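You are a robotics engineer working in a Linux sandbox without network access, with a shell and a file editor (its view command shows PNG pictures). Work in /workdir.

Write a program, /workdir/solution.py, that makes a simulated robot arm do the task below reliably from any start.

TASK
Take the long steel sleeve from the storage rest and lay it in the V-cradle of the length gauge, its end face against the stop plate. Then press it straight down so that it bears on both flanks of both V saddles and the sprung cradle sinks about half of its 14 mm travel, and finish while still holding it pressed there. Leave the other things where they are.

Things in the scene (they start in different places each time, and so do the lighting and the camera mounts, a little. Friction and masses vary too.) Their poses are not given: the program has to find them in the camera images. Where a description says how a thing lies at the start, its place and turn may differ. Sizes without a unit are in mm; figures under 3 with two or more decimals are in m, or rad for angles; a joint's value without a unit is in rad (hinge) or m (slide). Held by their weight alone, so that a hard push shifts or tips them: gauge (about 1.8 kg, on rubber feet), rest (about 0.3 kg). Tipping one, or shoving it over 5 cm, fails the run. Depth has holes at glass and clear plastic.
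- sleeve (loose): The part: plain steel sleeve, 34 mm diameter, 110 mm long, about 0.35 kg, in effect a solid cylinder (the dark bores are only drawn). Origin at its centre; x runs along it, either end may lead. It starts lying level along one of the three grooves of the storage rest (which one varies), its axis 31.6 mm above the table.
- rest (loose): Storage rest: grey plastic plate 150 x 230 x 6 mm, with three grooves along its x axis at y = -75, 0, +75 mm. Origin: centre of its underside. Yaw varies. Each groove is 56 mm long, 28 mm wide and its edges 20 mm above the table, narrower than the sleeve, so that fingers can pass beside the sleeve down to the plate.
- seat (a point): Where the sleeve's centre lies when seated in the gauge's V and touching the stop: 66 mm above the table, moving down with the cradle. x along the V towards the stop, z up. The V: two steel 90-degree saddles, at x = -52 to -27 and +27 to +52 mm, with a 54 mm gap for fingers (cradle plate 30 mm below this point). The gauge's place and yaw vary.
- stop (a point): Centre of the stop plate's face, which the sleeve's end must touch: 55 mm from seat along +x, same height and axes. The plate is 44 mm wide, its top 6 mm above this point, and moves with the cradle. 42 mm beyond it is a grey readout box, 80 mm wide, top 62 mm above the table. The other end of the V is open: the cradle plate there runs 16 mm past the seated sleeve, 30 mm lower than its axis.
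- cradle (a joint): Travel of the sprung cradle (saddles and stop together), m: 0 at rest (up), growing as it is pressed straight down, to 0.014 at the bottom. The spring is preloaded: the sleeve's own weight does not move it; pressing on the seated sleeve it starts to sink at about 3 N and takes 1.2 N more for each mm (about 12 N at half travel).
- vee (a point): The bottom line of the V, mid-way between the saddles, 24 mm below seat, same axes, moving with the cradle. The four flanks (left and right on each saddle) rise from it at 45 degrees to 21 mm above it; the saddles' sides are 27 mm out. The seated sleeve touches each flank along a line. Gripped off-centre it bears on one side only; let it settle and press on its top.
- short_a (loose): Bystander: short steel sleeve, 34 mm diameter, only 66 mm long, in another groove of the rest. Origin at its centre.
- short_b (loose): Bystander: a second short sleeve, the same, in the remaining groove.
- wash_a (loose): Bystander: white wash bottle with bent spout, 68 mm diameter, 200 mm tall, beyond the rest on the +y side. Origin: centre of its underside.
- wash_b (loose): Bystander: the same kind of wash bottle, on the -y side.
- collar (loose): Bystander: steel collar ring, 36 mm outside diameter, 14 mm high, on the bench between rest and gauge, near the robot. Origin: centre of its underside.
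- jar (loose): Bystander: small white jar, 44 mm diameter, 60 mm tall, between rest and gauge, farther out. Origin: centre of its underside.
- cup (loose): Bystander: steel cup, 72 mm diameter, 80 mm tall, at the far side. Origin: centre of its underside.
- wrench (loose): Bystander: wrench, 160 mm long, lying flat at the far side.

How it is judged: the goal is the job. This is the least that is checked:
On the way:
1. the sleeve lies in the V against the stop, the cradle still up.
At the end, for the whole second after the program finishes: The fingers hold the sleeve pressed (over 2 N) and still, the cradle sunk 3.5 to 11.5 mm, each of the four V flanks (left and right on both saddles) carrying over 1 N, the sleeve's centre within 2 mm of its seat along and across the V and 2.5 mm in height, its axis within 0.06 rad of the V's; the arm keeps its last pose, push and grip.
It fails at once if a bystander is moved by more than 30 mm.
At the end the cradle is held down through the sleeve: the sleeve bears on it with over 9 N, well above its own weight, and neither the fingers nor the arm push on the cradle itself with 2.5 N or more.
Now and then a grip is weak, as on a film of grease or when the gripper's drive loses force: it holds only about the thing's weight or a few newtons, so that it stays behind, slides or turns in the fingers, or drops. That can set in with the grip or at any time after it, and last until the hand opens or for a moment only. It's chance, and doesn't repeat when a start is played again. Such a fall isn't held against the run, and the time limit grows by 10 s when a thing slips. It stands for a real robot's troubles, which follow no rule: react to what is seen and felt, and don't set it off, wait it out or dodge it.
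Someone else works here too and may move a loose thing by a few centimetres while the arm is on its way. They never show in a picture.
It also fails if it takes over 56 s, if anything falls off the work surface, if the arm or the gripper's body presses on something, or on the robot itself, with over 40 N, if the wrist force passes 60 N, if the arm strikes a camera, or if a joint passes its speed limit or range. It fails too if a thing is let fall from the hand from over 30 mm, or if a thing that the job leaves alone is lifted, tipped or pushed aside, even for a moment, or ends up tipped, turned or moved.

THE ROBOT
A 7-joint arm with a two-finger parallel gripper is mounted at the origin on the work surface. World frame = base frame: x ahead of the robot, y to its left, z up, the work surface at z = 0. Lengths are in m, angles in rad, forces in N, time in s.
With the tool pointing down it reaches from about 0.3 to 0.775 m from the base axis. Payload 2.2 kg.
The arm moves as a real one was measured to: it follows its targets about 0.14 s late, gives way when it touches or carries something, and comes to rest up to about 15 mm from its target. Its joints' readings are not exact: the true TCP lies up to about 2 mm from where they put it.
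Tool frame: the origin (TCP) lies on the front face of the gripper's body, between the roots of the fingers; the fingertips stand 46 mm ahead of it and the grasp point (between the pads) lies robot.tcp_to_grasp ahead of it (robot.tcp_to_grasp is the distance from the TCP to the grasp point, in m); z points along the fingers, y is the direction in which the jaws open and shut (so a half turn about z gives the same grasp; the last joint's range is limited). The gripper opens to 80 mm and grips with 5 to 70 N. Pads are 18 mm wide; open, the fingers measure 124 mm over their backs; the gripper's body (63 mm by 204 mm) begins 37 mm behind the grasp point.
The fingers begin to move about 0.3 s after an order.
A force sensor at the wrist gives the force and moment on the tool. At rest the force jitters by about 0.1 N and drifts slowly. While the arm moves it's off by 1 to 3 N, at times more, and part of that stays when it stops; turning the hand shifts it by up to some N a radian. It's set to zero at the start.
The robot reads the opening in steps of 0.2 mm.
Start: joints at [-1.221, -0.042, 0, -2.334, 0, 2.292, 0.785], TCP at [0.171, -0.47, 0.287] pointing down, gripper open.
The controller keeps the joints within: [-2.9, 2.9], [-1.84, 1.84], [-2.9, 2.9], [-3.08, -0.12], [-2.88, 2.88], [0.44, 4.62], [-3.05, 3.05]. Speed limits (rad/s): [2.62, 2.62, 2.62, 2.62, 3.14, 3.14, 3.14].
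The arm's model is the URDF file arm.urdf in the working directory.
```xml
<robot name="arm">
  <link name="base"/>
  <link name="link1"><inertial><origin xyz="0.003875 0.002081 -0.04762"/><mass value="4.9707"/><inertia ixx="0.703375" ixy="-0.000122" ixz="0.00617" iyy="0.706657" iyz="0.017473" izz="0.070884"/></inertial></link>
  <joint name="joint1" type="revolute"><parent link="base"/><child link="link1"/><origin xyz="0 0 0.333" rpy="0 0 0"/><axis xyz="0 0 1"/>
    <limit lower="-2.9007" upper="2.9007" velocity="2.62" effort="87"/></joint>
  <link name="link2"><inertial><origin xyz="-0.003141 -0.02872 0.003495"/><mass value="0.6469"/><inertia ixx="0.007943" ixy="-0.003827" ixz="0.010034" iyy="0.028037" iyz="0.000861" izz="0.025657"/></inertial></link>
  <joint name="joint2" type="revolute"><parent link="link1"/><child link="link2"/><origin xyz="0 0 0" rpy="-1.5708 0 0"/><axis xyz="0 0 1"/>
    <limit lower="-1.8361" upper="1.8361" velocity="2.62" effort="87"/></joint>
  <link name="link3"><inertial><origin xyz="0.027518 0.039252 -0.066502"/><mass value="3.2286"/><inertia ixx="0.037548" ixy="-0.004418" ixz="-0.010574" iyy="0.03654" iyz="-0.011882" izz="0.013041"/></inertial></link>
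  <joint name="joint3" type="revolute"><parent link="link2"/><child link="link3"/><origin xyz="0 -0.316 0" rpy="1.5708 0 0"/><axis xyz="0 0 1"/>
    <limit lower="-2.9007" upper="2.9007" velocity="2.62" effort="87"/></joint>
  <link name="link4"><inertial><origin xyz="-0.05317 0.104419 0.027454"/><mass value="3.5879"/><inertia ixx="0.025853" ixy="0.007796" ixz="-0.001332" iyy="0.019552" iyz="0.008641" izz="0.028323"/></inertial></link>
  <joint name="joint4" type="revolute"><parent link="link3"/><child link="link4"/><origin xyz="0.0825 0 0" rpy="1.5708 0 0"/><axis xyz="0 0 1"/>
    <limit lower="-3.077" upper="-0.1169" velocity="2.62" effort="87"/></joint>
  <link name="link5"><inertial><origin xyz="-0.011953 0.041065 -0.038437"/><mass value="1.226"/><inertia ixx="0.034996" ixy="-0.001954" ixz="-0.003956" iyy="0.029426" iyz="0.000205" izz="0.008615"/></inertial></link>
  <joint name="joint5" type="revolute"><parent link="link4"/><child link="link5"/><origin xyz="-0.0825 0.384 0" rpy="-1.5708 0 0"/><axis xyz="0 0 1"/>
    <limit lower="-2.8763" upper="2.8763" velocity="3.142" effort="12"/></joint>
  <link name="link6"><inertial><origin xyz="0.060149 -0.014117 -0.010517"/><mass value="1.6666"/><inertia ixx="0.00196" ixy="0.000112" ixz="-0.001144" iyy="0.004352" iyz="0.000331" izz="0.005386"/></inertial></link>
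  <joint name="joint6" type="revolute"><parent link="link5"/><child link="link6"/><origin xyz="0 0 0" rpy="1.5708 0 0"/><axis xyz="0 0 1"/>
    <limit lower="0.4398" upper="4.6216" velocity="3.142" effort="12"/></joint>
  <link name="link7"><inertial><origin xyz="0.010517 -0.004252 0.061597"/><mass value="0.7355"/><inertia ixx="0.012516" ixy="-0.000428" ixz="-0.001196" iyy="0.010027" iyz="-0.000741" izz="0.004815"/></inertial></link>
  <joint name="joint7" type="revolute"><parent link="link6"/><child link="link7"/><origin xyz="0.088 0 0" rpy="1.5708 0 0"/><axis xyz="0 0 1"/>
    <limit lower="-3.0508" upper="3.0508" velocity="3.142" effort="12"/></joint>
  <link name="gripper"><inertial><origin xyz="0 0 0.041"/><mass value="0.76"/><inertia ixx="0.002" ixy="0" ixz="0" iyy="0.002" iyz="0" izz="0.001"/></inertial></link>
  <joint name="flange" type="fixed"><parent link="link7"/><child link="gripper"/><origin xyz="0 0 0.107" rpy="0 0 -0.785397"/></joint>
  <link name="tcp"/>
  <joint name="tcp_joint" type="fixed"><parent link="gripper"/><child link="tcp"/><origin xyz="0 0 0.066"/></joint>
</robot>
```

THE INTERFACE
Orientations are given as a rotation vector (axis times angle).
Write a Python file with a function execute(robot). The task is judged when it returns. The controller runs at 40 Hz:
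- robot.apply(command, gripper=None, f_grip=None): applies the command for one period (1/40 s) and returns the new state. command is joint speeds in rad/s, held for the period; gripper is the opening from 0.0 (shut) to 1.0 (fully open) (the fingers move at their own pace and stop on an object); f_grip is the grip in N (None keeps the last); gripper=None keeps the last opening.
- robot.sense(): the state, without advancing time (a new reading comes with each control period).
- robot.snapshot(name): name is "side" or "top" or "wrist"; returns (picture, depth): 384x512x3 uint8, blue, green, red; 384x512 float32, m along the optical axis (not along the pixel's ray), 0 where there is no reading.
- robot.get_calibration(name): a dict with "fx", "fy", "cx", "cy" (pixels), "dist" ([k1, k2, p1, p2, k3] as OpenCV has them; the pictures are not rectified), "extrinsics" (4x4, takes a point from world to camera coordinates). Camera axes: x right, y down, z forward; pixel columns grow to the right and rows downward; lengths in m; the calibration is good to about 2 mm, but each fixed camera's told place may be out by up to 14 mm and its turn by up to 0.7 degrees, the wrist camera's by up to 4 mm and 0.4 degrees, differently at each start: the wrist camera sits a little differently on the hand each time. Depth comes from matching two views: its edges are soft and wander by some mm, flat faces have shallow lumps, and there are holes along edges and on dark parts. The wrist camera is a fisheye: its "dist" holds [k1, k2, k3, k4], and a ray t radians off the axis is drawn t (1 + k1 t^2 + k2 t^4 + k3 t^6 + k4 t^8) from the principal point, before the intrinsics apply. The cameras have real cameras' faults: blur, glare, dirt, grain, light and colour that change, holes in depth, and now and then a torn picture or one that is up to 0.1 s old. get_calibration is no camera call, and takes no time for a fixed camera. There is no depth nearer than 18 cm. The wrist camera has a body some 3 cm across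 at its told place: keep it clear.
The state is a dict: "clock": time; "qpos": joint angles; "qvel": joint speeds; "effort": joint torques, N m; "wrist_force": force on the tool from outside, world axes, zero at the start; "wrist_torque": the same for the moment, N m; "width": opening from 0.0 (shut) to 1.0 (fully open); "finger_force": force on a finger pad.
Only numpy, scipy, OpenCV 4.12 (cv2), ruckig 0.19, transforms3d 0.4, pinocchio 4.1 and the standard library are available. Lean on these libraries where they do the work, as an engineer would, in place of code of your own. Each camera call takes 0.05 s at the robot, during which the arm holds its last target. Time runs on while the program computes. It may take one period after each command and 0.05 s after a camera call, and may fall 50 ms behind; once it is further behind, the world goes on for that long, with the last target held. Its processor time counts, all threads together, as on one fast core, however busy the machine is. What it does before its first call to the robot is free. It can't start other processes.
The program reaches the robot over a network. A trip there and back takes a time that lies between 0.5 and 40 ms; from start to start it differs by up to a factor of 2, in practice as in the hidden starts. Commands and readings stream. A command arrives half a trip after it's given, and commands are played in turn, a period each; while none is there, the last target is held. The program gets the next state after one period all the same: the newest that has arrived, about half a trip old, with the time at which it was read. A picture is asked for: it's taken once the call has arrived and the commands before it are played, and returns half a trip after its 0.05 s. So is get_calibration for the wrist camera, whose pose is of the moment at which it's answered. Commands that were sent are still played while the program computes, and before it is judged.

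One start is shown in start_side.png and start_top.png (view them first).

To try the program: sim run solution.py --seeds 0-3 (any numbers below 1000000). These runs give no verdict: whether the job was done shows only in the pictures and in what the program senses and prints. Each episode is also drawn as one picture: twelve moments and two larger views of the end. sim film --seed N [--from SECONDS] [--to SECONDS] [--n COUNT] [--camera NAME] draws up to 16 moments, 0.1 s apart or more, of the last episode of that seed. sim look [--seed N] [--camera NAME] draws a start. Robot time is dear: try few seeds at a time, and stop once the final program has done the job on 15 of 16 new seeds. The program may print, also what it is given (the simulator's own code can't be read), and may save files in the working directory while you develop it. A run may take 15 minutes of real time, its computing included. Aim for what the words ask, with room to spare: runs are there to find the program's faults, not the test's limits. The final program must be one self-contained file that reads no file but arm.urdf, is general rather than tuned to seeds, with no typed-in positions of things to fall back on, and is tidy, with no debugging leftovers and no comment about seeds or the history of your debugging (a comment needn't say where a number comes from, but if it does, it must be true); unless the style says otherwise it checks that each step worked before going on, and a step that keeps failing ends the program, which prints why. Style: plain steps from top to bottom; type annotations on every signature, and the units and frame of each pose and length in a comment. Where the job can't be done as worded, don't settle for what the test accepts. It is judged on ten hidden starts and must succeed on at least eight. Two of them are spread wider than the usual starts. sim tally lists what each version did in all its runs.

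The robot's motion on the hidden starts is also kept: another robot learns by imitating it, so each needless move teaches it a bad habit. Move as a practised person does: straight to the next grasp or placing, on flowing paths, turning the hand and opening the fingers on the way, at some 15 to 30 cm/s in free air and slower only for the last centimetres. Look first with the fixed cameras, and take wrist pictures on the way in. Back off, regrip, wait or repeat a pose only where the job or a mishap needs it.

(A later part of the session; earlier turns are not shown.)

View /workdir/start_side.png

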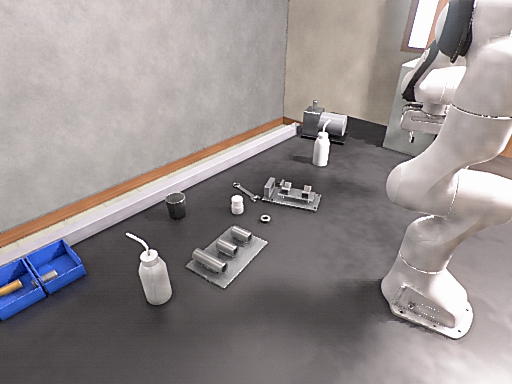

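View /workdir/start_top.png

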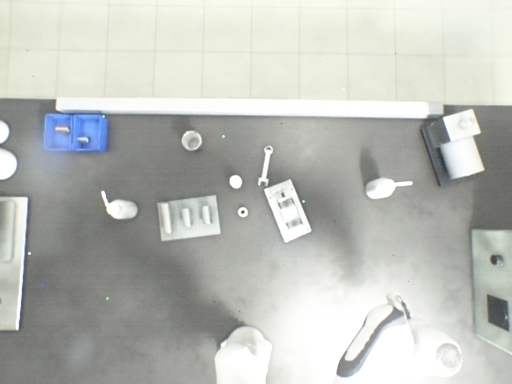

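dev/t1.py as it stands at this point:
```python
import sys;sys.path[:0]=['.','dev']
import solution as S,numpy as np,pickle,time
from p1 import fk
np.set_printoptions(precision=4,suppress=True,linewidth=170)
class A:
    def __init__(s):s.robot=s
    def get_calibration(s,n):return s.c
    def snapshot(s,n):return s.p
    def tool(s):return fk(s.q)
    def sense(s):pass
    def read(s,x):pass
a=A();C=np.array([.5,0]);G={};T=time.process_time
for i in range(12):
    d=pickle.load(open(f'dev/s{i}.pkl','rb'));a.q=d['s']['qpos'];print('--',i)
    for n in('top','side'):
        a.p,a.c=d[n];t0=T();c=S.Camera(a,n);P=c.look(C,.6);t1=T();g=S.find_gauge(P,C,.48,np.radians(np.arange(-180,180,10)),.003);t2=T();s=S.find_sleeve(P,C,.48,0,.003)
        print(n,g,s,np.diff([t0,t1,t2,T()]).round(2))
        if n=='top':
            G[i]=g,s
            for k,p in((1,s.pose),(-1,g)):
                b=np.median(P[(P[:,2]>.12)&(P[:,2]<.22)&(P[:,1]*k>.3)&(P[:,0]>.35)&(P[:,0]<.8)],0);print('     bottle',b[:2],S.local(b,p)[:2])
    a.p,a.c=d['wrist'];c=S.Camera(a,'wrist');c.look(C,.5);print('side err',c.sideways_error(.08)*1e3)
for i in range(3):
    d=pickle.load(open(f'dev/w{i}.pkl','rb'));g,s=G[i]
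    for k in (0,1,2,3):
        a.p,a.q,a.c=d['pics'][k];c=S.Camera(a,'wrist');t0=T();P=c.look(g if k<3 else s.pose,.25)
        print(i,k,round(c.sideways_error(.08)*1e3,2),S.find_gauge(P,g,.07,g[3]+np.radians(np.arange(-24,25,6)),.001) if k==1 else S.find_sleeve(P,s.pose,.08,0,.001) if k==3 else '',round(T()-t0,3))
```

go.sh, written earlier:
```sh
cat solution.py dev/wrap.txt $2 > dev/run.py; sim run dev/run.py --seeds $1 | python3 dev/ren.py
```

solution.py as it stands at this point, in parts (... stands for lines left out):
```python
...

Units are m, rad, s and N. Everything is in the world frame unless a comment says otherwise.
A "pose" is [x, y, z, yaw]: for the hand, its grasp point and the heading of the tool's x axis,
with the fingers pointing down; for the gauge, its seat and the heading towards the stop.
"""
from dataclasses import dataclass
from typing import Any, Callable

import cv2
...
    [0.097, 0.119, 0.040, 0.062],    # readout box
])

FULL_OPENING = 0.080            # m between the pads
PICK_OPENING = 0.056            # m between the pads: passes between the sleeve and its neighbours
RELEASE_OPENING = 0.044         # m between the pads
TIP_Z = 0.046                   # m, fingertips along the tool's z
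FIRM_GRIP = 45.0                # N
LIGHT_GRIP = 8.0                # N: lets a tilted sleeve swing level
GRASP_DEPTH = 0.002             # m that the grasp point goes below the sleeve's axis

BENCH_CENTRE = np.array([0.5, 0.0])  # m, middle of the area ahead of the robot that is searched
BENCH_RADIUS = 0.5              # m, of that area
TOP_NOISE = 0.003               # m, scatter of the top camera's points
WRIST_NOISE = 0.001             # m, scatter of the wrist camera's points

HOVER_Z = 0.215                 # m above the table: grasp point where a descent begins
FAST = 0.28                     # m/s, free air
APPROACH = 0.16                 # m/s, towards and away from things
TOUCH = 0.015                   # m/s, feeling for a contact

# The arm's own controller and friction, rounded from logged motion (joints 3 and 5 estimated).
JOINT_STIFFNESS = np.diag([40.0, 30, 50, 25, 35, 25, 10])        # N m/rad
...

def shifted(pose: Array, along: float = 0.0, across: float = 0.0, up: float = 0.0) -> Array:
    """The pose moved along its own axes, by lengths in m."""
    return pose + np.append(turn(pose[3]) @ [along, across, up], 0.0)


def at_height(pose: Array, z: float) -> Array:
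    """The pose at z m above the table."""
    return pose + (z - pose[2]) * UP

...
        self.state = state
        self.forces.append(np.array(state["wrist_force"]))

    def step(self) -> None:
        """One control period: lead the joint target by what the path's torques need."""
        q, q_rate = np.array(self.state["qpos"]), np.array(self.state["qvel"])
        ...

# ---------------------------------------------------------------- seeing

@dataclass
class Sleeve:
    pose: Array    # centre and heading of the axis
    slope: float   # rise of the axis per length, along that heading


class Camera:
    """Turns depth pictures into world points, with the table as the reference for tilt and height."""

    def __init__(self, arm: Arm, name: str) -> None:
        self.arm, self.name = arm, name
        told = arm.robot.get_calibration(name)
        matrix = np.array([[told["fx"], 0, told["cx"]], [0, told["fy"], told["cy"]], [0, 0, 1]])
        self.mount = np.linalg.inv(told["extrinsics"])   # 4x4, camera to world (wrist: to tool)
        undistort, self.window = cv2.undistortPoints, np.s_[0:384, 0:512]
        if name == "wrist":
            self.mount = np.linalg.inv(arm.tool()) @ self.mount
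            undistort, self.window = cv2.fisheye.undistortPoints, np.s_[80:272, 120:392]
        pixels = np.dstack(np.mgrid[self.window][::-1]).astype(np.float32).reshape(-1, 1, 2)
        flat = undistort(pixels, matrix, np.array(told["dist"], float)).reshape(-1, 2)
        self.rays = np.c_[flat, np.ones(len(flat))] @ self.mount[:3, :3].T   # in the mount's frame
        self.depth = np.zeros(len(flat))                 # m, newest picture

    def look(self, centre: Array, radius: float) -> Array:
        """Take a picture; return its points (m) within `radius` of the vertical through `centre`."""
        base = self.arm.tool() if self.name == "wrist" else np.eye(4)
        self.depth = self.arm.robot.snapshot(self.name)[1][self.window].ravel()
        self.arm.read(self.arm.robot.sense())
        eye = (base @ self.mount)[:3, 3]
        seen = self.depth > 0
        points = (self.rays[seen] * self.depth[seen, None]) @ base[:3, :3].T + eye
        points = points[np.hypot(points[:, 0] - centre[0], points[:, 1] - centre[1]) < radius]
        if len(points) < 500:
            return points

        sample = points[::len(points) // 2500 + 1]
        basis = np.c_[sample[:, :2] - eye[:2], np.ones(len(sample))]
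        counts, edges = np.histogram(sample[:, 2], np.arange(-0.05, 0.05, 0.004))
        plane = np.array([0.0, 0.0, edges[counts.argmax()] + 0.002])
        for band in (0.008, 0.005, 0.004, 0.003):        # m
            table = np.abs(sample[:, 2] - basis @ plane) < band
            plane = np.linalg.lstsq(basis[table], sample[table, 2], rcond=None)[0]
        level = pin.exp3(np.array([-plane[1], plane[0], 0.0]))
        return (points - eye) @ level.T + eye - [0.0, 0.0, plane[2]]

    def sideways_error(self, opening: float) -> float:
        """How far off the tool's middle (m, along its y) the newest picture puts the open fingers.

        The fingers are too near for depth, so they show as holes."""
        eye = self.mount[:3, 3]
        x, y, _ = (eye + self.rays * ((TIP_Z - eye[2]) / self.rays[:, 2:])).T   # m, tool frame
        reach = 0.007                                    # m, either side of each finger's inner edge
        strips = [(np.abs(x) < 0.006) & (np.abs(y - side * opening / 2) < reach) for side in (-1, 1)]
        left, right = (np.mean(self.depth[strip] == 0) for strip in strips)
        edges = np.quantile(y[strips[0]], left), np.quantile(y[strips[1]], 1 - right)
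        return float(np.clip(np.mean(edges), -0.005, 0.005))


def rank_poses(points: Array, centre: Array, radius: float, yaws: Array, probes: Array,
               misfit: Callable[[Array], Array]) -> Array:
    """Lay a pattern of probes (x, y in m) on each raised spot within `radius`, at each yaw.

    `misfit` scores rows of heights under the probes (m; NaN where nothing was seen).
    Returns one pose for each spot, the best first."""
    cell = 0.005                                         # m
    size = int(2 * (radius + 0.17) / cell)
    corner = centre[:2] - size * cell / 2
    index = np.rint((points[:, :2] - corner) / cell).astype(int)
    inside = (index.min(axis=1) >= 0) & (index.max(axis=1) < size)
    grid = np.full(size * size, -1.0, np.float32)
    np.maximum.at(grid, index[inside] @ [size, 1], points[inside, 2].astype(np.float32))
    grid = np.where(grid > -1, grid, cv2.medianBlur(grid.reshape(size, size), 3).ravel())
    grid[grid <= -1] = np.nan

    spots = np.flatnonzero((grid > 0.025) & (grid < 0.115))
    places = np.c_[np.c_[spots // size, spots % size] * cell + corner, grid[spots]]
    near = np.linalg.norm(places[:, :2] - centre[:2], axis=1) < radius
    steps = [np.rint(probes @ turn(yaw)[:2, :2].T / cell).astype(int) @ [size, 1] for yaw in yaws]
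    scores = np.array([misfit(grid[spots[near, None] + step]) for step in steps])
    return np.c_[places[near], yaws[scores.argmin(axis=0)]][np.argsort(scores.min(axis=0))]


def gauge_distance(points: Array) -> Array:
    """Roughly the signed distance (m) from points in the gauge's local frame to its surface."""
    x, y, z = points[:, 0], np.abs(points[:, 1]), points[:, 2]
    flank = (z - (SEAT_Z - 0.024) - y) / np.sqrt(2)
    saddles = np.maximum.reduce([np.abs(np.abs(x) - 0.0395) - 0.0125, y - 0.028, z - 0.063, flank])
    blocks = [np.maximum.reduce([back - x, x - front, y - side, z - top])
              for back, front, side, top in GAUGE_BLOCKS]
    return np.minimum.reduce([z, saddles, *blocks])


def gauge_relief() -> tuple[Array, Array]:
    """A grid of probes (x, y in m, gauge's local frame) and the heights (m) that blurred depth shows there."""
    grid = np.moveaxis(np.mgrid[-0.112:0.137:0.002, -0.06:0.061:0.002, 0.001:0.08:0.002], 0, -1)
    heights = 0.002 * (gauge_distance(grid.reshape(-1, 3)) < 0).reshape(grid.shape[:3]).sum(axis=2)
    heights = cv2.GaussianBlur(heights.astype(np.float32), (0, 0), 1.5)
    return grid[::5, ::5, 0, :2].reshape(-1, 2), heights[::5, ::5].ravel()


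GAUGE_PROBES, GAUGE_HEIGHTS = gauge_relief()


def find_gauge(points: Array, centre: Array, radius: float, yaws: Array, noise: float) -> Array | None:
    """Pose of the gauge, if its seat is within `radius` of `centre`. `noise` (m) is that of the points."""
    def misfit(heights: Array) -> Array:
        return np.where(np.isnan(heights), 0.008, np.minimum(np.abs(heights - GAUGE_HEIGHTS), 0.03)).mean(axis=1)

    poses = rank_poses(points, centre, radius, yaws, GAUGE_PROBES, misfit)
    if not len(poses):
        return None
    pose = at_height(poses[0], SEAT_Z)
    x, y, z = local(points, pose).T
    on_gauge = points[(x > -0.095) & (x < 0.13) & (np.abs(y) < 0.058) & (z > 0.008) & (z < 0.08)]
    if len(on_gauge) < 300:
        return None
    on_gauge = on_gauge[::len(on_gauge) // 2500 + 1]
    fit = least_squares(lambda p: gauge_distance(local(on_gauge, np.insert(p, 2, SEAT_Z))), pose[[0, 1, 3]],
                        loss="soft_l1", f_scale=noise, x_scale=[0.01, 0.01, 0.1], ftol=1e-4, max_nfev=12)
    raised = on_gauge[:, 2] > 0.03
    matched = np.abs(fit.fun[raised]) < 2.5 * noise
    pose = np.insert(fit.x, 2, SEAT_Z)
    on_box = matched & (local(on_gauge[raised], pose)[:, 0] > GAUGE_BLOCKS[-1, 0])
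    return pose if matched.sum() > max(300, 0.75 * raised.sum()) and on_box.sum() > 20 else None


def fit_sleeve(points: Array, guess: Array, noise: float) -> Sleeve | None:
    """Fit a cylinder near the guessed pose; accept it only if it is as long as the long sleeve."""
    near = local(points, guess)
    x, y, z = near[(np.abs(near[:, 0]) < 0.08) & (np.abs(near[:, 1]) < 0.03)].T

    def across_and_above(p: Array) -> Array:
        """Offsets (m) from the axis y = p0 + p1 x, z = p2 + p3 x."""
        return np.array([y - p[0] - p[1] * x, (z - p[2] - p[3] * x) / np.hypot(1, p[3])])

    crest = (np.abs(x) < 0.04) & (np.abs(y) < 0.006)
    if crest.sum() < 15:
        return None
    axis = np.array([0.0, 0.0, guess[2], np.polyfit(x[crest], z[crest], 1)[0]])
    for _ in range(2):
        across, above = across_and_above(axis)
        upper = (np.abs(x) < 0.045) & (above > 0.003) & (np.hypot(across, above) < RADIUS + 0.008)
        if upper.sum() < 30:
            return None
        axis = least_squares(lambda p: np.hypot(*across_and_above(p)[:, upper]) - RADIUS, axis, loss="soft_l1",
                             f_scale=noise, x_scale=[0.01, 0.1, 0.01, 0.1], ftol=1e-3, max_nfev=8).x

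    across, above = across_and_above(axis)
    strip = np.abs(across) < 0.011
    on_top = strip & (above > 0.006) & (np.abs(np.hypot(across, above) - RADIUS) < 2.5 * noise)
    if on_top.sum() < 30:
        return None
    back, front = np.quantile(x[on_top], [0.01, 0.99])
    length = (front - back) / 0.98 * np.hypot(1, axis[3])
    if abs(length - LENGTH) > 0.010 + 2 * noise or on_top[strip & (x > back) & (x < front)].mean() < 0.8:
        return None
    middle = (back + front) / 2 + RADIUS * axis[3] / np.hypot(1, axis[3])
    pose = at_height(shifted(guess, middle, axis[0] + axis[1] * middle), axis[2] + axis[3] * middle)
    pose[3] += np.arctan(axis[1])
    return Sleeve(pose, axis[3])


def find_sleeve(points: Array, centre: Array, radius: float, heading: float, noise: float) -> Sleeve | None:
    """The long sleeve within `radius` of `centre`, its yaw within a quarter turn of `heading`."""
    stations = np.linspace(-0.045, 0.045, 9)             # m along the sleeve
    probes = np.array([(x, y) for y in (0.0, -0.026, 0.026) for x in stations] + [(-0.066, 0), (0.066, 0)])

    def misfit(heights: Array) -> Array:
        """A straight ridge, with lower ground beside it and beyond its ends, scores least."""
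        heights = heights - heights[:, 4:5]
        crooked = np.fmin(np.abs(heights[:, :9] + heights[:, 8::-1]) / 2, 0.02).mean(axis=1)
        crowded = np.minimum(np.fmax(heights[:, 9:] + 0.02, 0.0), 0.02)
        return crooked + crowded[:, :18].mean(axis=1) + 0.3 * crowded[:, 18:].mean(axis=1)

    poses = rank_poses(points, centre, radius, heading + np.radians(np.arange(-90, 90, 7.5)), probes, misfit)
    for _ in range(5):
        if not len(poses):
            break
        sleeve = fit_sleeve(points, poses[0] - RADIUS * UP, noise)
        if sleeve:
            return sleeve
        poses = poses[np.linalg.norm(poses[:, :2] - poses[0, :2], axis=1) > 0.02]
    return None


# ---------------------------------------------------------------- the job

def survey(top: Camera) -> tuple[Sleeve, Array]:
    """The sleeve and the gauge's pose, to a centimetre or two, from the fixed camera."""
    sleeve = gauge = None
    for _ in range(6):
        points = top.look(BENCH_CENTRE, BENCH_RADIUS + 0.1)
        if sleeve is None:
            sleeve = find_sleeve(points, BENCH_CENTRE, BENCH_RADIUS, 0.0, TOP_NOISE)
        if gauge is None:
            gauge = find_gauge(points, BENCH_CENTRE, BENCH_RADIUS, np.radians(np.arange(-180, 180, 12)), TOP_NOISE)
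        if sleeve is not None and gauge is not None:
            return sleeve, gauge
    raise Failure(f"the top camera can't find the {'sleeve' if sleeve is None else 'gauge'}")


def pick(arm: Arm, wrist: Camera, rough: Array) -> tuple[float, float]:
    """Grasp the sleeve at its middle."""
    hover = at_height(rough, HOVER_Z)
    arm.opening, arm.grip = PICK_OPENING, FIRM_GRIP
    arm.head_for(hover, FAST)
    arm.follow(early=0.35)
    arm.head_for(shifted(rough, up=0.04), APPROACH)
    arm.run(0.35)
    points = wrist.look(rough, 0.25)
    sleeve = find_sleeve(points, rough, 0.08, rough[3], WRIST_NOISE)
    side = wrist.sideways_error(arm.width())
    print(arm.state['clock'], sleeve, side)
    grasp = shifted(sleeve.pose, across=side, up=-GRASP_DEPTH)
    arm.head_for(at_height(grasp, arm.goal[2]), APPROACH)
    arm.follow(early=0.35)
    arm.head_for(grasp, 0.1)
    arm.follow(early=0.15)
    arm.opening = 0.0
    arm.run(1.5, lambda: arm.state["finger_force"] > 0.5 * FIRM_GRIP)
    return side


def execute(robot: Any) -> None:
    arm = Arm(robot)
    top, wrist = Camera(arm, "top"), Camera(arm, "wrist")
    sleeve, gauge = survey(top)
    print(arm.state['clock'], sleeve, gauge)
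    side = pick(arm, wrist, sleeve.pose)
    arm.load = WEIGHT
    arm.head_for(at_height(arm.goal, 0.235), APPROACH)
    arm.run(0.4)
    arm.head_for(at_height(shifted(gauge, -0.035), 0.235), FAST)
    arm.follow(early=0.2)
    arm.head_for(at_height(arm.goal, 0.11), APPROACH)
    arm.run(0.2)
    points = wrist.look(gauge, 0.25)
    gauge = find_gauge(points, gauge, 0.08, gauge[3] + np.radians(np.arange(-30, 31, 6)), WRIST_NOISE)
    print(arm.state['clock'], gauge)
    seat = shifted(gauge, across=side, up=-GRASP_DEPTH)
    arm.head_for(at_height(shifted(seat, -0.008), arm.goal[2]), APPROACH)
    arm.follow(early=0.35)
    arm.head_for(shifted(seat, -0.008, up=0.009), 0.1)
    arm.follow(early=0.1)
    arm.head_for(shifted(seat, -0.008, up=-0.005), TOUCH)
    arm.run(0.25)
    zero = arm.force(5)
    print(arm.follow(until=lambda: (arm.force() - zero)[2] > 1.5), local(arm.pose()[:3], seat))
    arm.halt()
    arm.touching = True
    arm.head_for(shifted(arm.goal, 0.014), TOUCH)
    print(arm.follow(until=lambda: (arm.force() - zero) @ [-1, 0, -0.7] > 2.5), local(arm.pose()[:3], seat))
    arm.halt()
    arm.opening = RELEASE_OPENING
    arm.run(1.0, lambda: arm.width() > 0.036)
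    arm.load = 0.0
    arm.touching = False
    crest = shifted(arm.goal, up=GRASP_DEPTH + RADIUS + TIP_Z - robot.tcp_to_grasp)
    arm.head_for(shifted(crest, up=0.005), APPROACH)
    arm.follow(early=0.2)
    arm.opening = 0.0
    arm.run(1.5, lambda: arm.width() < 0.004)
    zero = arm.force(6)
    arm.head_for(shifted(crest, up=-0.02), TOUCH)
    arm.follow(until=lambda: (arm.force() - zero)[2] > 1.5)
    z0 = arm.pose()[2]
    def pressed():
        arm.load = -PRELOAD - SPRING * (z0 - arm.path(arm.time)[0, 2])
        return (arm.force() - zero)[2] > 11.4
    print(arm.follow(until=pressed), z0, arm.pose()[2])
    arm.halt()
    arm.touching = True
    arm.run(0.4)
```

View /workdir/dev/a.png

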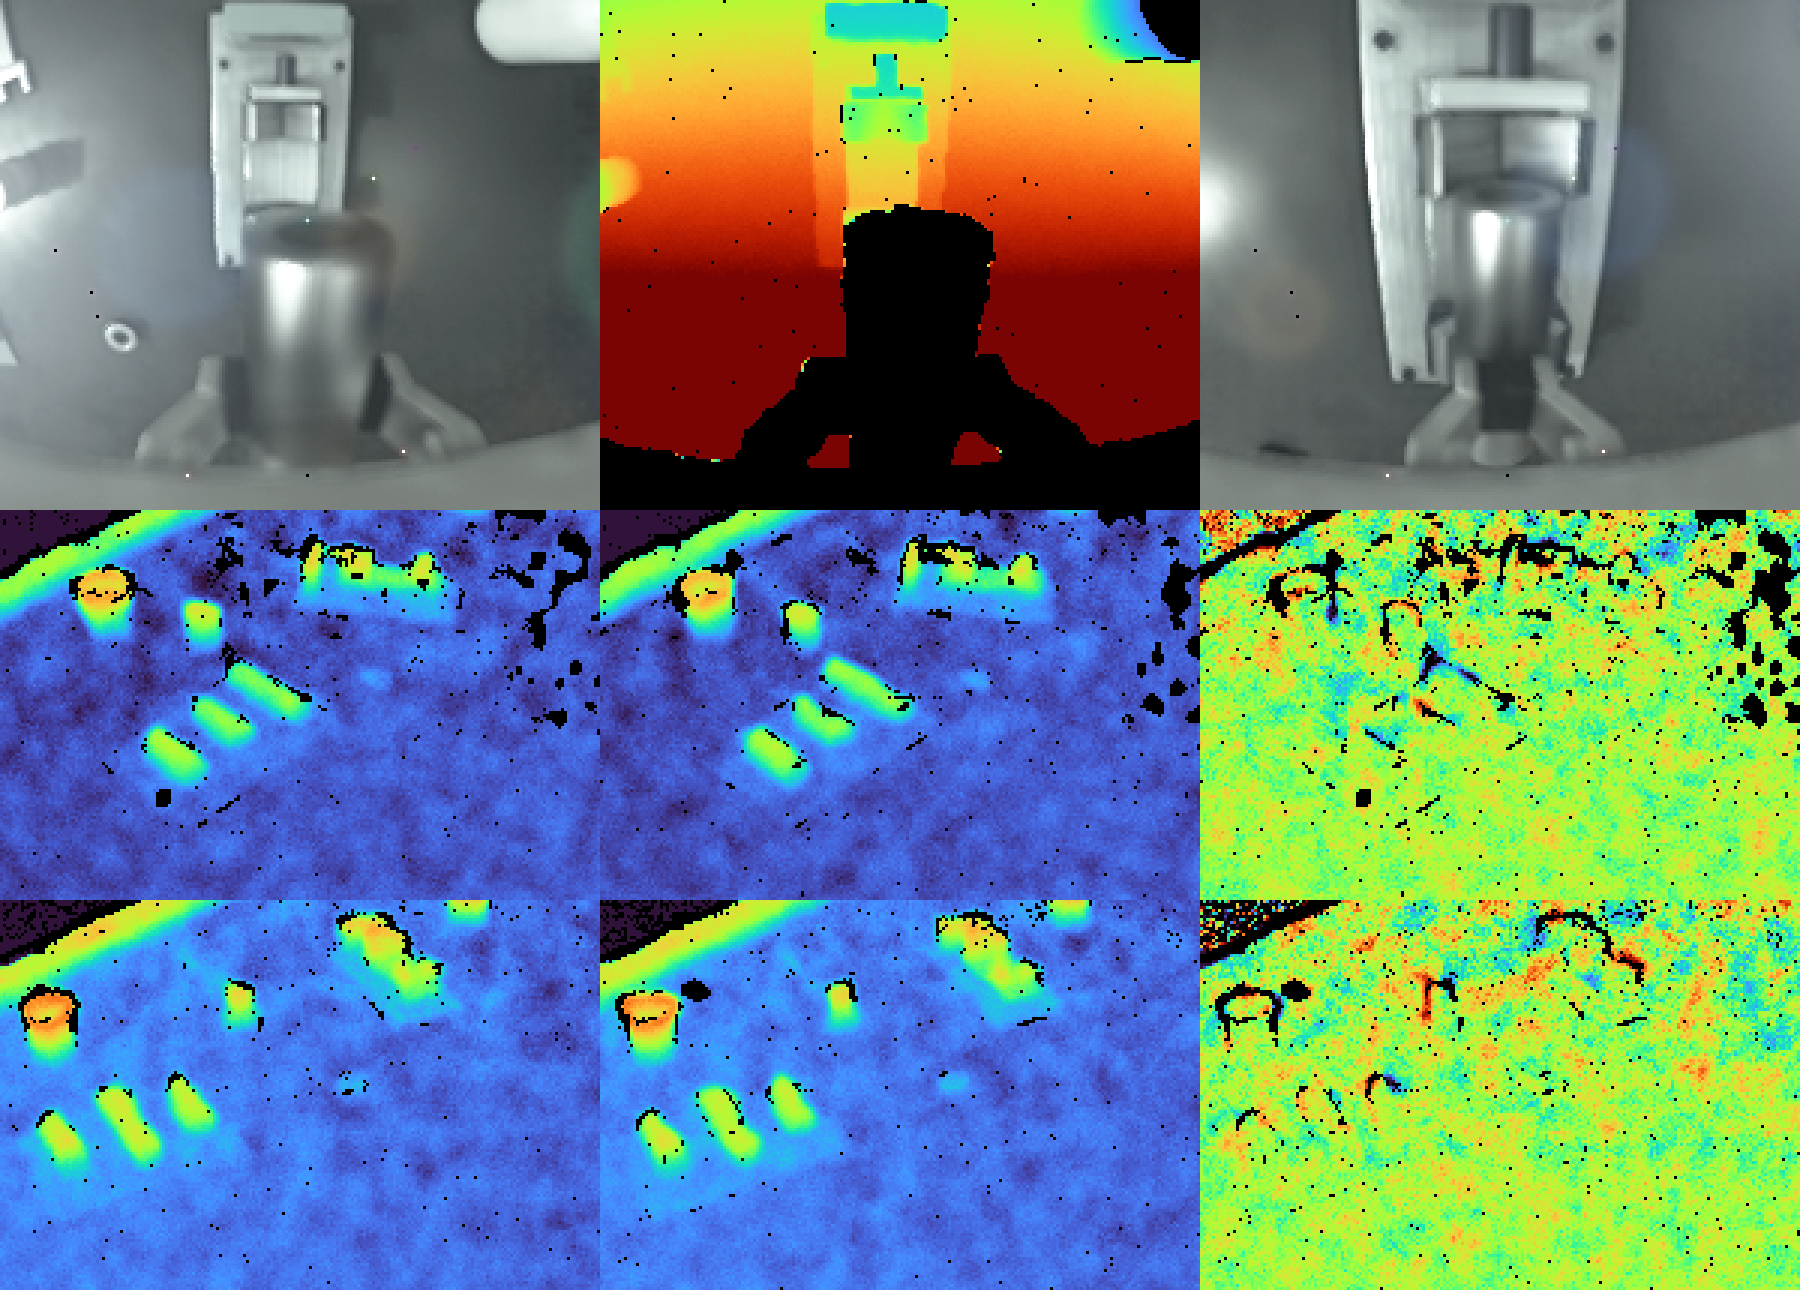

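```bash
cd /workdir; python3 - <<'E'
s=open('solution.py').read()
def rep(a,b,new):
    global s
    i=s.index(a);j=s.index(b,i);s=s[:i]+new+s[j:]
rep('GRASP_DEPTH =','BENCH_CENTRE','''GRASP_DEPTH = 0.003             # m that the grasp point goes below the sleeve's axis
STANDOFF = 0.006                # m short of the stop where the sleeve is laid down

''')
s=s.replace('HOVER_Z = 0.215','HOVER_Z = 0.210')
rep('@dataclass\nclass Sleeve','class Camera','')
s=s.replace('class Camera:','class DepthCamera:').replace('-> Sleeve | None','-> Array | None').replace('return Sleeve(pose, axis[3])','return pose').replace('        if sleeve:\n','        if sleeve is not None:\n')
s=s.replace('"""The long sleeve within','"""Pose of the long sleeve within')
s=s.replace('''for the gauge, its seat and the heading towards the stop.''','''for the gauge, its seat and the heading towards the stop; for the
sleeve, its centre and the heading of its axis.''')
rep('    def sideways_error','        reach = 0.007','''    def rays_at(self, z: float) -> Array:
        """Rows x and y (m, tool frame) of where the wrist camera's rays cross the tool's height z."""
        eye = self.mount[:3, 3]
        return (eye + self.rays * ((z - eye[2]) / self.rays[:, 2:])).T[:2]

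    def held_end(self, axis_z: float) -> float:
        """Tool x (m) of the held sleeve's leading end in the newest picture; its axis is at tool z `axis_z`.

        The sleeve is too near for depth, so it shows as a hole."""
        x, y = self.rays_at(axis_z + RADIUS)
        strip = (np.abs(y) < 0.006) & (np.abs(x - LENGTH / 2) < 0.02)
        return float(np.quantile(x[strip], np.mean(self.depth[strip] == 0)))

    def sideways_error(self, opening: float) -> float:
        """How far off the tool's middle (m, along its y) the newest picture puts the open fingers.

        The fingers are too near for depth, so they show as holes."""
        x, y = self.rays_at(TIP_Z)
''')
rep('    pose = np.insert(fit.x, 2, SEAT_Z)\n    on_box','def fit_sleeve','''    return np.insert(fit.x, 2, SEAT_Z) if matched.sum() > max(300, 0.75 * raised.sum()) else None


''')
s=s.replace('def rank_poses','''class Lookout:
    """Tells from side pictures whether a thing was moved once the hand was too near for wrist depth."""

    def __init__(self, arm: Arm) -> None:
        self.arm = arm
        self.told = arm.robot.get_calibration("side")
        self.before = np.zeros((384, 512), np.float32)

    def edges(self) -> Array:
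        """A new picture, with grain and shading filtered out."""
        grey = cv2.cvtColor(self.arm.snapshot("side")[0], cv2.COLOR_BGR2GRAY)
        grey = np.sqrt(grey.astype(np.float32))
        return np.tanh(2 * (cv2.GaussianBlur(grey, (0, 0), 0.8) - cv2.GaussianBlur(grey, (0, 0), 2.5)))

    def remember(self) -> None:
        self.before = self.edges()

    def has_moved(self, pose: Array, box: Array) -> bool:
        """Has what lay in the box (rows: x, y and z range in m, the pose's local frame) shifted since?"""
        corners = np.array(list(product(*box))) @ turn(pose[3]).T + [pose[0], pose[1], 0.0]
        view = self.told["extrinsics"]
        pixels = cv2.projectPoints(corners, pin.log3(view[:3, :3]), view[:3, 3].copy(),
                                   camera_matrix(self.told), np.array(self.told["dist"], float))[0]
        reach = 20                                       # pixels searched each way
        u, v, w, h = cv2.boundingRect(np.clip(pixels, reach, [511 - reach, 383 - reach]).astype(np.int32))
        match = cv2.matchTemplate(self.edges()[v - reach:v + h + reach, u - reach:u + w + reach],
                                  self.before[v:v + h, u:u + w], cv2.TM_CCOEFF_NORMED)
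        print('DBG match %.2f %.2f %.2f'%(self.arm.state['clock'],match.max(),match[reach,reach]),np.array(np.unravel_index(match.argmax(),match.shape))-reach, self.arm.pose()[2].round(3))
        return bool(match.max() > match[reach, reach] + 0.08)


def rank_poses''')
s=s.replace('class DepthCamera:','''def camera_matrix(told: dict) -> Array:
    return np.array([[told["fx"], 0, told["cx"]], [0, told["fy"], told["cy"]], [0, 0, 1]])


class DepthCamera:''')
rep('        matrix = np.array([[told','        self.mount = np.linalg.inv(told','')
s=s.replace('undistort(pixels, matrix,','undistort(pixels, camera_matrix(told),')
s=s.replace('''self.arm.robot.snapshot(self.name)[1][self.window].ravel()
        self.arm.read(self.arm.robot.sense())''','self.arm.snapshot(self.name)[1][self.window].ravel()')
s=s.replace('    def step(self)','''    def snapshot(self, name: str) -> tuple[Array, Array]:
        """A camera's picture and depth, with the time they took accounted for."""
        pictures = self.robot.snapshot(name)
        self.read(self.robot.sense())
        return pictures

    def step(self)''')
s=s.replace('from typing','from itertools import product\nfrom typing')
s=s.replace('\nFULL_OPENING =','''
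# Boxes round the things: x, y and z range in m, in each thing's local frame.
GAUGE_BOX = np.array([[-0.085, 0.122], [-0.05, 0.05], [0.0, 0.04]])
SLEEVE_BOX = np.array([[-0.07, 0.07], [-0.035, 0.035], [0.0, 0.04]])

FULL_OPENING =''',1)
s=s[:s.index('def survey')]+'''@dataclass
class Scene:
    """What is known so far."""
    sleeve: Array                  # pose where the sleeve was last seen
    gauge: Array                   # pose where the gauge was last seen
    camera_error: float = 0.0      # m to the hand's left, to add to places seen by the wrist camera
    grip_behind: float = 0.0       # m that the grasp point is behind the held sleeve's centre
    grip_below: float = 0.0        # m that the grasp point is below the held sleeve's axis

    def hand_for(self, sleeve: Array) -> Array:
        """The hand pose that goes with this pose of the held sleeve."""
        return shifted(sleeve, -self.grip_behind, self.camera_error, -self.grip_below)


def survey(top: DepthCamera) -> Scene:
    """Find the sleeve and the gauge, to a centimetre or two, with the top camera."""
    sleeve = gauge = None
    for _ in range(8):
        points = top.look(BENCH_CENTRE, BENCH_RADIUS + 0.1)
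        if sleeve is None:
            sleeve = find_sleeve(points, BENCH_CENTRE, BENCH_RADIUS, 0.0, TOP_NOISE)
        if gauge is None:
            gauge = find_gauge(points, BENCH_CENTRE, BENCH_RADIUS, np.radians(np.arange(-180, 180, 12)), TOP_NOISE)
        if sleeve is not None and gauge is not None:
            return Scene(sleeve, gauge)
    raise Failure(f"the top camera can't find the {'sleeve' if sleeve is None else 'gauge'}")


def check_hold(arm: Arm) -> bool:
    """Raise a Mishap if the fingers have shut on nothing. Fit for `until`, as it is never true."""
    if arm.width() < 0.026:
        raise Mishap("the sleeve has slipped out of the fingers")
    return False


def begin_descent(arm: Arm, lookout: Lookout, above: Array) -> None:
    """Travel to high over the hand pose `above` and curve down towards it, ready for a wrist picture.

    The hand then moves straight down, so a stale picture is wrong only in height, which the table mends."""
    arm.head_for(at_height(above, HOVER_Z + max(0.0, above[2] - 0.1)), FAST)
    arm.follow(early=0.3, until=lambda: check_hold(arm))
    lookout.remember()
    arm.head_for(above, APPROACH)
    arm.run(0.3, until=lambda: check_hold(arm))


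def choose_grasp(points: Array, sleeve: Array) -> tuple[float, float, float]:
    """The first grasp with room for the hand: m behind the sleeve's centre, m below its axis, opening in m."""
    x, y, z = (local(points[points[:, 2] > 0.004], sleeve) - [0.0, 0.0, sleeve[2]]).T
    y = np.abs(y)
    options = list(product((0.0, -0.008, 0.008), (GRASP_DEPTH, -0.004), (PICK_OPENING, RELEASE_OPENING)))
    in_the_way = []
    for behind, below, opening in options:
        fingers = (np.abs(x + behind) < 0.011) & (y > opening / 2) & (y < opening / 2 + 0.013) & (z + below > -0.009)
        body = (np.abs(x + behind) < 0.033) & (y < 0.104) & (z + below > 0.035)
        in_the_way.append(max(10, np.count_nonzero(fingers | body)))   # a few are stray points
    if min(in_the_way) > 150:
        raise Failure("there is no room for the hand where the sleeve lies")
    return options[np.argmin(in_the_way)]


def reach_for_sleeve(arm: Arm, wrist: DepthCamera, lookout: Lookout, scene: Scene) -> None:
    """Bring the open fingers to just above the sleeve, looking on the way in."""
    arm.opening = PICK_OPENING
    for _ in range(3):
        begin_descent(arm, lookout, shifted(scene.sleeve, up=0.035))
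        points = wrist.look(scene.sleeve, 0.25)
        sleeve = find_sleeve(points, scene.sleeve, 0.09, scene.sleeve[3], WRIST_NOISE)
        if sleeve is None:
            arm.brake()
            continue
        scene.sleeve, scene.camera_error = sleeve, wrist.sideways_error(arm.width())
        scene.grip_behind, scene.grip_below, arm.opening = choose_grasp(points, sleeve)
        print('DBG', scene, arm.opening, arm.pose()[2].round(3))
        arm.head_for(scene.hand_for(shifted(sleeve, up=0.038)), APPROACH)
        arm.follow(early=0.35)
        if not lookout.has_moved(sleeve, SLEEVE_BOX):
            return
        print("The sleeve was moved: looking again.")
    raise Mishap("the wrist camera can't find the sleeve at rest")


def close_fingers(arm: Arm) -> None:
    """Grip, and check that it is the sleeve that the fingers have stopped on."""
    arm.opening, arm.grip = 0.0, FIRM_GRIP
    arm.run(1.2, until=lambda: arm.width() < 2 * RADIUS + 0.002)
    arm.run(0.075)
    if abs(arm.width() - 2 * RADIUS) > 0.004:
        raise Mishap(f"the fingers stopped {1000 * arm.width():.0f} mm apart, not on the sleeve")


def grasp_sleeve(arm: Arm, scene: Scene) -> None:
    """Lower the fingers round the sleeve and grip it. They are ordered early, as they start late."""
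    free = arm.force(8)
    arm.head_for(scene.hand_for(scene.sleeve), NEAR)
    if arm.follow(early=0.2, until=lambda: (arm.force() - free)[2] > BUMP):
        raise Mishap("the hand met something on its way down to the sleeve")
    close_fingers(arm)


def lies_in_vee(scene: Scene) -> bool:
    """Was the sleeve last seen lying in the V?"""
    along, across, height = local(scene.sleeve[:3], scene.gauge)
    return bool(abs(along) < 0.02 and abs(across) < 0.004 and abs(height - SEAT_Z) < 0.003)


def carry_to_gauge(arm: Arm, wrist: DepthCamera, lookout: Lookout, scene: Scene) -> None:
    """Lift the sleeve and bring it to just above the V, short of the stop, looking on the way in."""
    arm.load = WEIGHT
    arm.head_for(at_height(arm.goal, HOVER_Z), APPROACH)
    arm.run(0.4, until=lambda: check_hold(arm))
    for _ in range(4):
        begin_descent(arm, lookout, shifted(scene.gauge, along=-0.025, up=0.03))   # held back, to see past it
        points = wrist.look(scene.gauge, 0.25)
        yaws = scene.gauge[3] + np.radians(np.arange(-30, 31, 6))
        gauge = find_gauge(points, scene.gauge, 0.08, yaws, WRIST_NOISE)
        if gauge is None:
            arm.brake()
            continue
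        scene.gauge = gauge
        scene.grip_behind = wrist.held_end(arm.robot.tcp_to_grasp - scene.grip_below) - LENGTH / 2
        print('DBG', gauge, round(scene.grip_behind,4), arm.pose()[2].round(3))
        arm.head_for(scene.hand_for(shifted(gauge, -STANDOFF, up=0.033)), APPROACH)
        arm.follow(early=0.35, until=lambda: check_hold(arm))
        if not lookout.has_moved(gauge, GAUGE_BOX):
            return
        print("The gauge was moved: looking again.")
    raise Failure("the wrist camera can't find the gauge at rest")


def lower_into_vee(arm: Arm, scene: Scene) -> Array:
    """Lower the sleeve until the V takes part of its weight. Returns the wrist force (N) just before."""
    laid = scene.hand_for(shifted(scene.gauge, -STANDOFF))
    free = arm.force(8)

    def borne(force: float) -> bool:
        return check_hold(arm) or (arm.force() - free)[2] > force

    arm.head_for(shifted(laid, up=0.007), NEAR)
    felt = arm.follow(early=0.1, until=lambda: borne(BUMP))
    if not felt:
        arm.head_for(shifted(laid, up=-0.006), TOUCH)
        felt = arm.run(0.2, until=lambda: borne(BUMP))
    if not felt:
        free = arm.force(4)
        felt = arm.follow(until=lambda: borne(1.5))
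    arm.halt()
    print('DBG down %.2f'%arm.state['clock'], felt, (local(arm.pose()[:3], laid)-[0,0,laid[2]])*1e3, arm.force()-free)
    if felt and arm.pose()[2] > laid[2] + 0.005:         # it has turned or sunk in the fingers
        arm.grip = LIGHT_GRIP
        arm.run(0.3, until=lambda: check_hold(arm))
        arm.head_for(laid, TOUCH)
        arm.follow(until=lambda: borne(15.0))
        arm.halt()
        arm.grip = FIRM_GRIP
        if borne(WEIGHT):
            arm.head_for(shifted(arm.goal, up=0.012), TOUCH)
            arm.follow(until=lambda: not borne(WEIGHT))
            arm.halt()
    if not felt or arm.pose()[2] > laid[2] + 0.013:
        raise Mishap("the sleeve did not come down in the V")
    return free


def slide_to_stop(arm: Arm, scene: Scene, free: Array) -> None:
    """Slide the sleeve along the V until the stop is felt. `free` is the wrist force (N) out of contact."""
    seated = scene.hand_for(scene.gauge)

    def short_of_stop() -> float:
        return -local(arm.pose()[:3], seated)[0]

    def at_stop() -> bool:
        """More drag than the V's friction explains, and much more where the stop isn't expected."""
        along, _, up = arm.force() - free
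        return check_hold(arm) or -along - 0.7 * max(up, 0.0) > (2.5 if short_of_stop() < 0.003 else 6.0)

    for second_try in (False, True):
        if second_try:                                   # the fingers slid on the sleeve: grip afresh
            let_go(arm)
            arm.head_for(shifted(arm.goal, short_of_stop() - STANDOFF), NEAR)
            arm.follow(early=0.2)
            free = arm.force(4) - [0.0, 0.0, WEIGHT]
            close_fingers(arm)
        arm.touching = True
        arm.head_for(shifted(arm.goal, short_of_stop() + 0.008), TOUCH)
        felt = arm.follow(until=at_stop)
        arm.halt()
        print('DBG stop %.2f'%arm.state['clock'], felt, (local(arm.pose()[:3], seated)-[0,0,seated[2]])*1e3, arm.force()-free)
        if felt and short_of_stop() < 0.005:
            return
    raise Mishap("the stop was not felt where it was seen")


def let_go(arm: Arm) -> None:
    """Open the fingers a little, so that the sleeve settles under its own weight."""
    arm.opening = RELEASE_OPENING
    if not arm.run(2.0, until=lambda: arm.width() > 2 * RADIUS + 0.002):
        raise Failure("the fingers don't open")
    arm.load, arm.touching = 0.0, False


def press_down(arm: Arm, scene: Scene) -> None:
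    """Shut the fingers above the sleeve and press on its top until the cradle is half way down."""
    crest = shifted(scene.gauge, across=scene.camera_error, up=RADIUS + TIP_Z - arm.robot.tcp_to_grasp)
    arm.head_for(shifted(crest, up=0.006), APPROACH)
    arm.follow(early=0.3)
    arm.opening = 0.0
    if not arm.run(2.0, until=lambda: arm.width() < 0.02):
        raise Mishap("the fingers don't shut above the sleeve")

    free = arm.force(6)
    arm.head_for(shifted(crest, up=-0.016), TOUCH)
    arm.follow(until=lambda: (arm.force() - free)[2] > 1.5)
    contact_z = arm.pose()[2]                            # m, hand's height with the cradle still up
    if abs(contact_z - crest[2]) > 0.0045:
        raise Mishap("the sleeve's top is not at the height of a seated sleeve")

    def half_way() -> bool:
        arm.load = -PRELOAD - SPRING * (contact_z - arm.path(arm.time)[0, 2])
        return (arm.force() - free)[2] > PRELOAD + SPRING * (HALF_TRAVEL - 0.0006)   # it runs on a little

    arm.follow(until=half_way)
    arm.halt()
    arm.touching = True
    arm.run(0.35)
    _, across, push = arm.force(6) - free
    sunk = contact_z - arm.pose()[2]
    print('DBG press', round((contact_z-crest[2])*1e3,1), arm.force(6)-free, round(arm.state['finger_force'],1))
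    if abs(sunk - HALF_TRAVEL) > 0.0025 or push < 9.0 or abs(across) > 0.35 * push:
        raise Mishap(f"poor press: {1000 * sunk:.1f} mm down with {push:.1f} N, and {across:.1f} N sideways")
    print(f"Holding the sleeve with {push:.1f} N, the cradle {1000 * sunk:.1f} mm down.")


def back_off(arm: Arm) -> None:
    """After a mishap, stop, open the fingers and rise to where the wrist camera sees."""
    arm.brake()
    if abs(arm.width() - 2 * RADIUS) < 0.004:
        let_go(arm)
    arm.load, arm.touching, arm.opening = 0.0, False, PICK_OPENING
    arm.head_for(at_height(arm.goal, HOVER_Z + 0.02), APPROACH)
    arm.follow()
    arm.run(1.5, until=lambda: arm.width() > PICK_OPENING - 0.002)


def find_sleeve_again(arm: Arm, wrist: DepthCamera, top: DepthCamera) -> Array:
    """Pose of the sleeve, wherever it has gone, once it lies still."""
    heading = np.arctan2(arm.goal[1], arm.goal[0])       # keeps the last joint mid-range
    last = None
    for _ in range(25):
        sleeve = find_sleeve(wrist.look(arm.goal, 0.4), arm.goal, 0.3, heading, WRIST_NOISE)
        if sleeve is None:
            sleeve = find_sleeve(top.look(BENCH_CENTRE, 0.8), BENCH_CENTRE, 0.7, heading, TOP_NOISE)
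        print('DBG again %.2f'%arm.state['clock'], sleeve)
        if sleeve is not None and last is not None and np.linalg.norm(sleeve[:3] - last[:3]) < 0.003:
            if not 0.27 < np.hypot(*sleeve[:2]) < 0.79:
                raise Failure("the sleeve has rolled out of reach")
            return sleeve
        last = sleeve
        arm.run(0.2)
    raise Failure("the sleeve can't be found lying still")


def execute(robot: Any) -> None:
    arm = Arm(robot)
    top, wrist, lookout = DepthCamera(arm, "top"), DepthCamera(arm, "wrist"), Lookout(arm)
    try:
        scene = survey(top)
        for attempt in range(4):
            if attempt:
                back_off(arm)
                scene.sleeve = find_sleeve_again(arm, wrist, top)
            try:
                reach_for_sleeve(arm, wrist, lookout, scene)
                grasp_sleeve(arm, scene)
                if lies_in_vee(scene):
                    free = arm.force(12) - [0.0, 0.0, WEIGHT]
                else:
                    carry_to_gauge(arm, wrist, lookout, scene)
                    free = lower_into_vee(arm, scene)
                slide_to_stop(arm, scene, free)
                let_go(arm)
                press_down(arm, scene)
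                return
            except Mishap as mishap:
                print(f"Mishap at {arm.state['clock']:.1f} s: {mishap}.")
        raise Failure("four attempts went wrong")
    except Failure as failure:
        print(f"Giving up: {failure}.")
'''
s=s.replace('TOUCH = 0.015                   # m/s, feeling for a contact\n','''NEAR = 0.08                     # m/s, the last centimetres
TOUCH = 0.015                   # m/s, feeling for a contact
BUMP = 5.0                      # N, more than the force sensor is off by in a descent
''')
open('solution.py','w').write(s)
E
sed -i 's/S.Camera/S.DepthCamera/g; s/s\.pose/s/g; s/(.top.,.side.)/("top",)/' dev/t1.py; OMP_NUM_THREADS=1 python3 dev/t1.py | grep -v -e bottle -e 'side err'; sh dev/go.sh 0-3
```

```text
-- 0
top [ 0.4794 -0.2603  0.066  -0.556 ] [0.489  0.3139 0.0277 0.1524] [0.08 0.32 0.06]
-- 1
top [ 0.5266 -0.2157  0.066   0.5177] [ 0.4958  0.0751  0.0312 -0.1299] [0.07 0.33 0.05]
-- 2
top [ 0.5429 -0.2595  0.066  -0.4606] [ 0.5691  0.2205  0.0324 -0.2342] [0.07 0.3  0.05]
-- 3
top [ 0.4095 -0.2078  0.066   0.1163] [ 0.3973  0.1719  0.0331 -0.2181] [0.05 0.24 0.03]
-- 4
top [ 0.4824 -0.1199  0.066  -0.4687] [ 0.4333  0.2984  0.0283 -0.2616] [0.05 0.3  0.04]
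-- 5
top [ 0.5921 -0.1977  0.066  -0.4749] [ 0.6588  0.1992  0.0301 -0.0465] [0.06 0.34 0.04]
-- 6
top [ 0.6155 -0.2161  0.066  -0.1558] [ 0.637   0.2499  0.0306 -0.1266] [0.06 0.33 0.05]
-- 7
top [ 0.569  -0.2777  0.066  -0.3225] [0.5475 0.0658 0.0285 0.3337] [0.07 0.29 0.03]
-- 8
top [ 0.505  -0.1646  0.066   0.3196] [ 0.5401  0.1231  0.0287 -0.1638] [0.05 0.3  0.04]
-- 9
top [ 0.5189 -0.1742  0.066   0.3295] [0.4629 0.3944 0.0302 0.2237] [0.06 0.25 0.03]
-- 10
top [ 0.5308 -0.1995  0.066  -0.3904] [0.4864 0.1523 0.0287 0.1308] [0.06 0.26 0.03]
-- 11
top [ 0.5369 -0.3269  0.066  -0.5445] [ 0.5558  0.2193  0.029  -0.1559] [0.05 0.26 0.03]
0 0 1.42  0.01
0 1 1.06 [ 0.4704 -0.26    0.066  -0.5287] 0.043
0 2 1.62  0.01
0 3 1.65 [0.4746 0.3139 0.0315 0.1681] 0.029
1 0 -2.89  0.012
1 1 -2.58 [ 0.533  -0.2182  0.066   0.5012] 0.047
1 2 -2.11  0.01
1 3 -2.21 [ 0.501   0.0763  0.0314 -0.0647] 0.024
2 0 -0.04  0.008
2 1 0.69 [ 0.55   -0.2665  0.066  -0.4605] 0.05
2 2 0.07  0.01
2 3 0.33 [ 0.5617  0.2189  0.0311 -0.321 ] 0.029
seed 0: ran (15.66 s, 0.25 s of it while the program computed)
  peaks (forces smoothed over 0.04 s; joint_speed as a share of its limit): {'wrist_N': 11.46, 'joint_speed': 0.32}
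  printed:
    DBG Scene(sleeve=array([0.4747, 0.3136, 0.0315, 0.169 ]), gauge=array([ 0.4795, -0.2605,  0.066 , -0.5762]), camera_error=0.0018680799531784406, grip_behind=0.0, grip_below=0.003) 0.056 0.187
    DBG match 4.56 0.79 0.79 [0 0] 0.089
    DBG [ 0.4715 -0.2595  0.066  -0.5417] -0.0014 0.187
    DBG match 9.16 0.88 0.88 [0 0] 0.118
    DBG down 10.18 True [ 0.1777 -0.2341  0.2725] [-0.8946 -1.305   2.4497]
    DBG stop 10.83 True [ 0.7563 -0.3019  0.3311] [-4.1044 -1.4421  2.0706]
    DBG press 1.1 [-1.4902 -0.4355 11.6494] 5.7
    Holding the sleeve with 11.6 N, the cradle 7.5 mm down.
seed 1: ran (13.87 s, 0.17 s of it while the program computed)
  peaks (forces smoothed over 0.04 s; joint_speed as a share of its limit): {'wrist_N': 11.96, 'joint_speed': 0.35}
  printed:
    DBG Scene(sleeve=array([ 0.5012,  0.0766,  0.0318, -0.0636]), gauge=array([ 0.5269, -0.2159,  0.066 ,  0.4893]), camera_error=-0.002469286000581805, grip_behind=0.0, grip_below=0.003) 0.056 0.186
    DBG match 3.70 0.90 0.90 [0 0] 0.089
    DBG [ 0.5331 -0.217   0.066   0.4865] -0.0006 0.187
    DBG match 7.38 0.98 0.98 [0 0] 0.118
    DBG down 8.40 True [ 0.2773 -0.6584  0.7397] [-0.0955 -1.3857  2.3423]
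    DBG stop 9.05 True [ 0.458  -1.2613  0.8426] [-3.5667  0.5371  1.2305]
    DBG press 1.3 [-1.0837  1.2122 11.82  ] 5.9
    Holding the sleeve with 11.8 N, the cradle 7.7 mm down.
seed 2: ran (16.67 s, 0.31 s of it while the program computed)
  peaks (forces smoothed over 0.04 s; joint_speed as a share of its limit): {'wrist_N': 11.44, 'joint_speed': 0.29}; upsets: ['gauge was moved 19 mm at 7.9 s']
  printed:
    DBG Scene(sleeve=array([ 0.5615,  0.2188,  0.031 , -0.3186]), gauge=array([ 0.5425, -0.2597,  0.066 , -0.4481]), camera_error=-4.402399364332628e-05, grip_behind=0.0, grip_below=0.003) 0.056 0.187
    DBG match 4.42 0.86 0.86 [0 0] 0.089
    DBG [ 0.5497 -0.2663  0.066  -0.4637] -0.0014 0.187
    DBG match 8.67 0.77 0.22 [-2 -2] 0.118
    The gauge was moved: looking again.
    DBG [ 0.5502 -0.2665  0.066  -0.4566] -0.0015 0.187
    DBG match 10.15 0.95 0.95 [0 0] 0.118
    DBG down 11.20 True [-0.0198 -0.041  -0.2915] [-0.5741 -1.0748  2.2359]
    DBG stop 11.90 True [ 1.1112 -0.2058 -0.3294] [-4.937  -0.5836  2.606 ]
    DBG press 1.3 [-1.5574 -0.0601 11.1893] 5.7
    Holding the sleeve with 11.2 N, the cradle 6.8 mm down.
seed 3: ran (14.47 s, 0.25 s of it while the program computed)
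  peaks (forces smoothed over 0.04 s; joint_speed as a share of its limit): {'wrist_N': 11.76, 'joint_speed': 0.34}; upsets: ['gauge was moved 25 mm at 1.2 s']
  printed:
    DBG Scene(sleeve=array([ 0.3937,  0.1765,  0.0316, -0.2307]), gauge=array([ 0.4094, -0.2077,  0.066 ,  0.1242]), camera_error=0.000444659862330464, grip_behind=0.0, grip_below=0.003) 0.056 0.187
    DBG match 3.96 0.85 0.85 [0 0] 0.088
    DBG [ 0.3942 -0.1821  0.066   0.082 ] -0.0006 0.188
    DBG match 7.94 0.96 0.96 [0 0] 0.117
    DBG down 8.94 True [0.3334 0.0859 0.4881] [ 0.037  -0.972   1.7655]
    DBG stop 9.62 True [ 0.1886 -0.8789  0.5825] [-4.9392  0.6683  3.1677]
    DBG press 0.7 [-1.4484  0.77   11.8868] 5.8
    Holding the sleeve with 11.9 N, the cradle 7.5 mm down.
seed 0 drawn, picture: /workdir/pics/film_22_0.png
seed 1 drawn, picture: /workdir/pics/film_22_1.png
seed 2 drawn, picture: /workdir/pics/film_22_2.png
seed 3 drawn, picture: /workdir/pics/film_22_3.png
4 run
```

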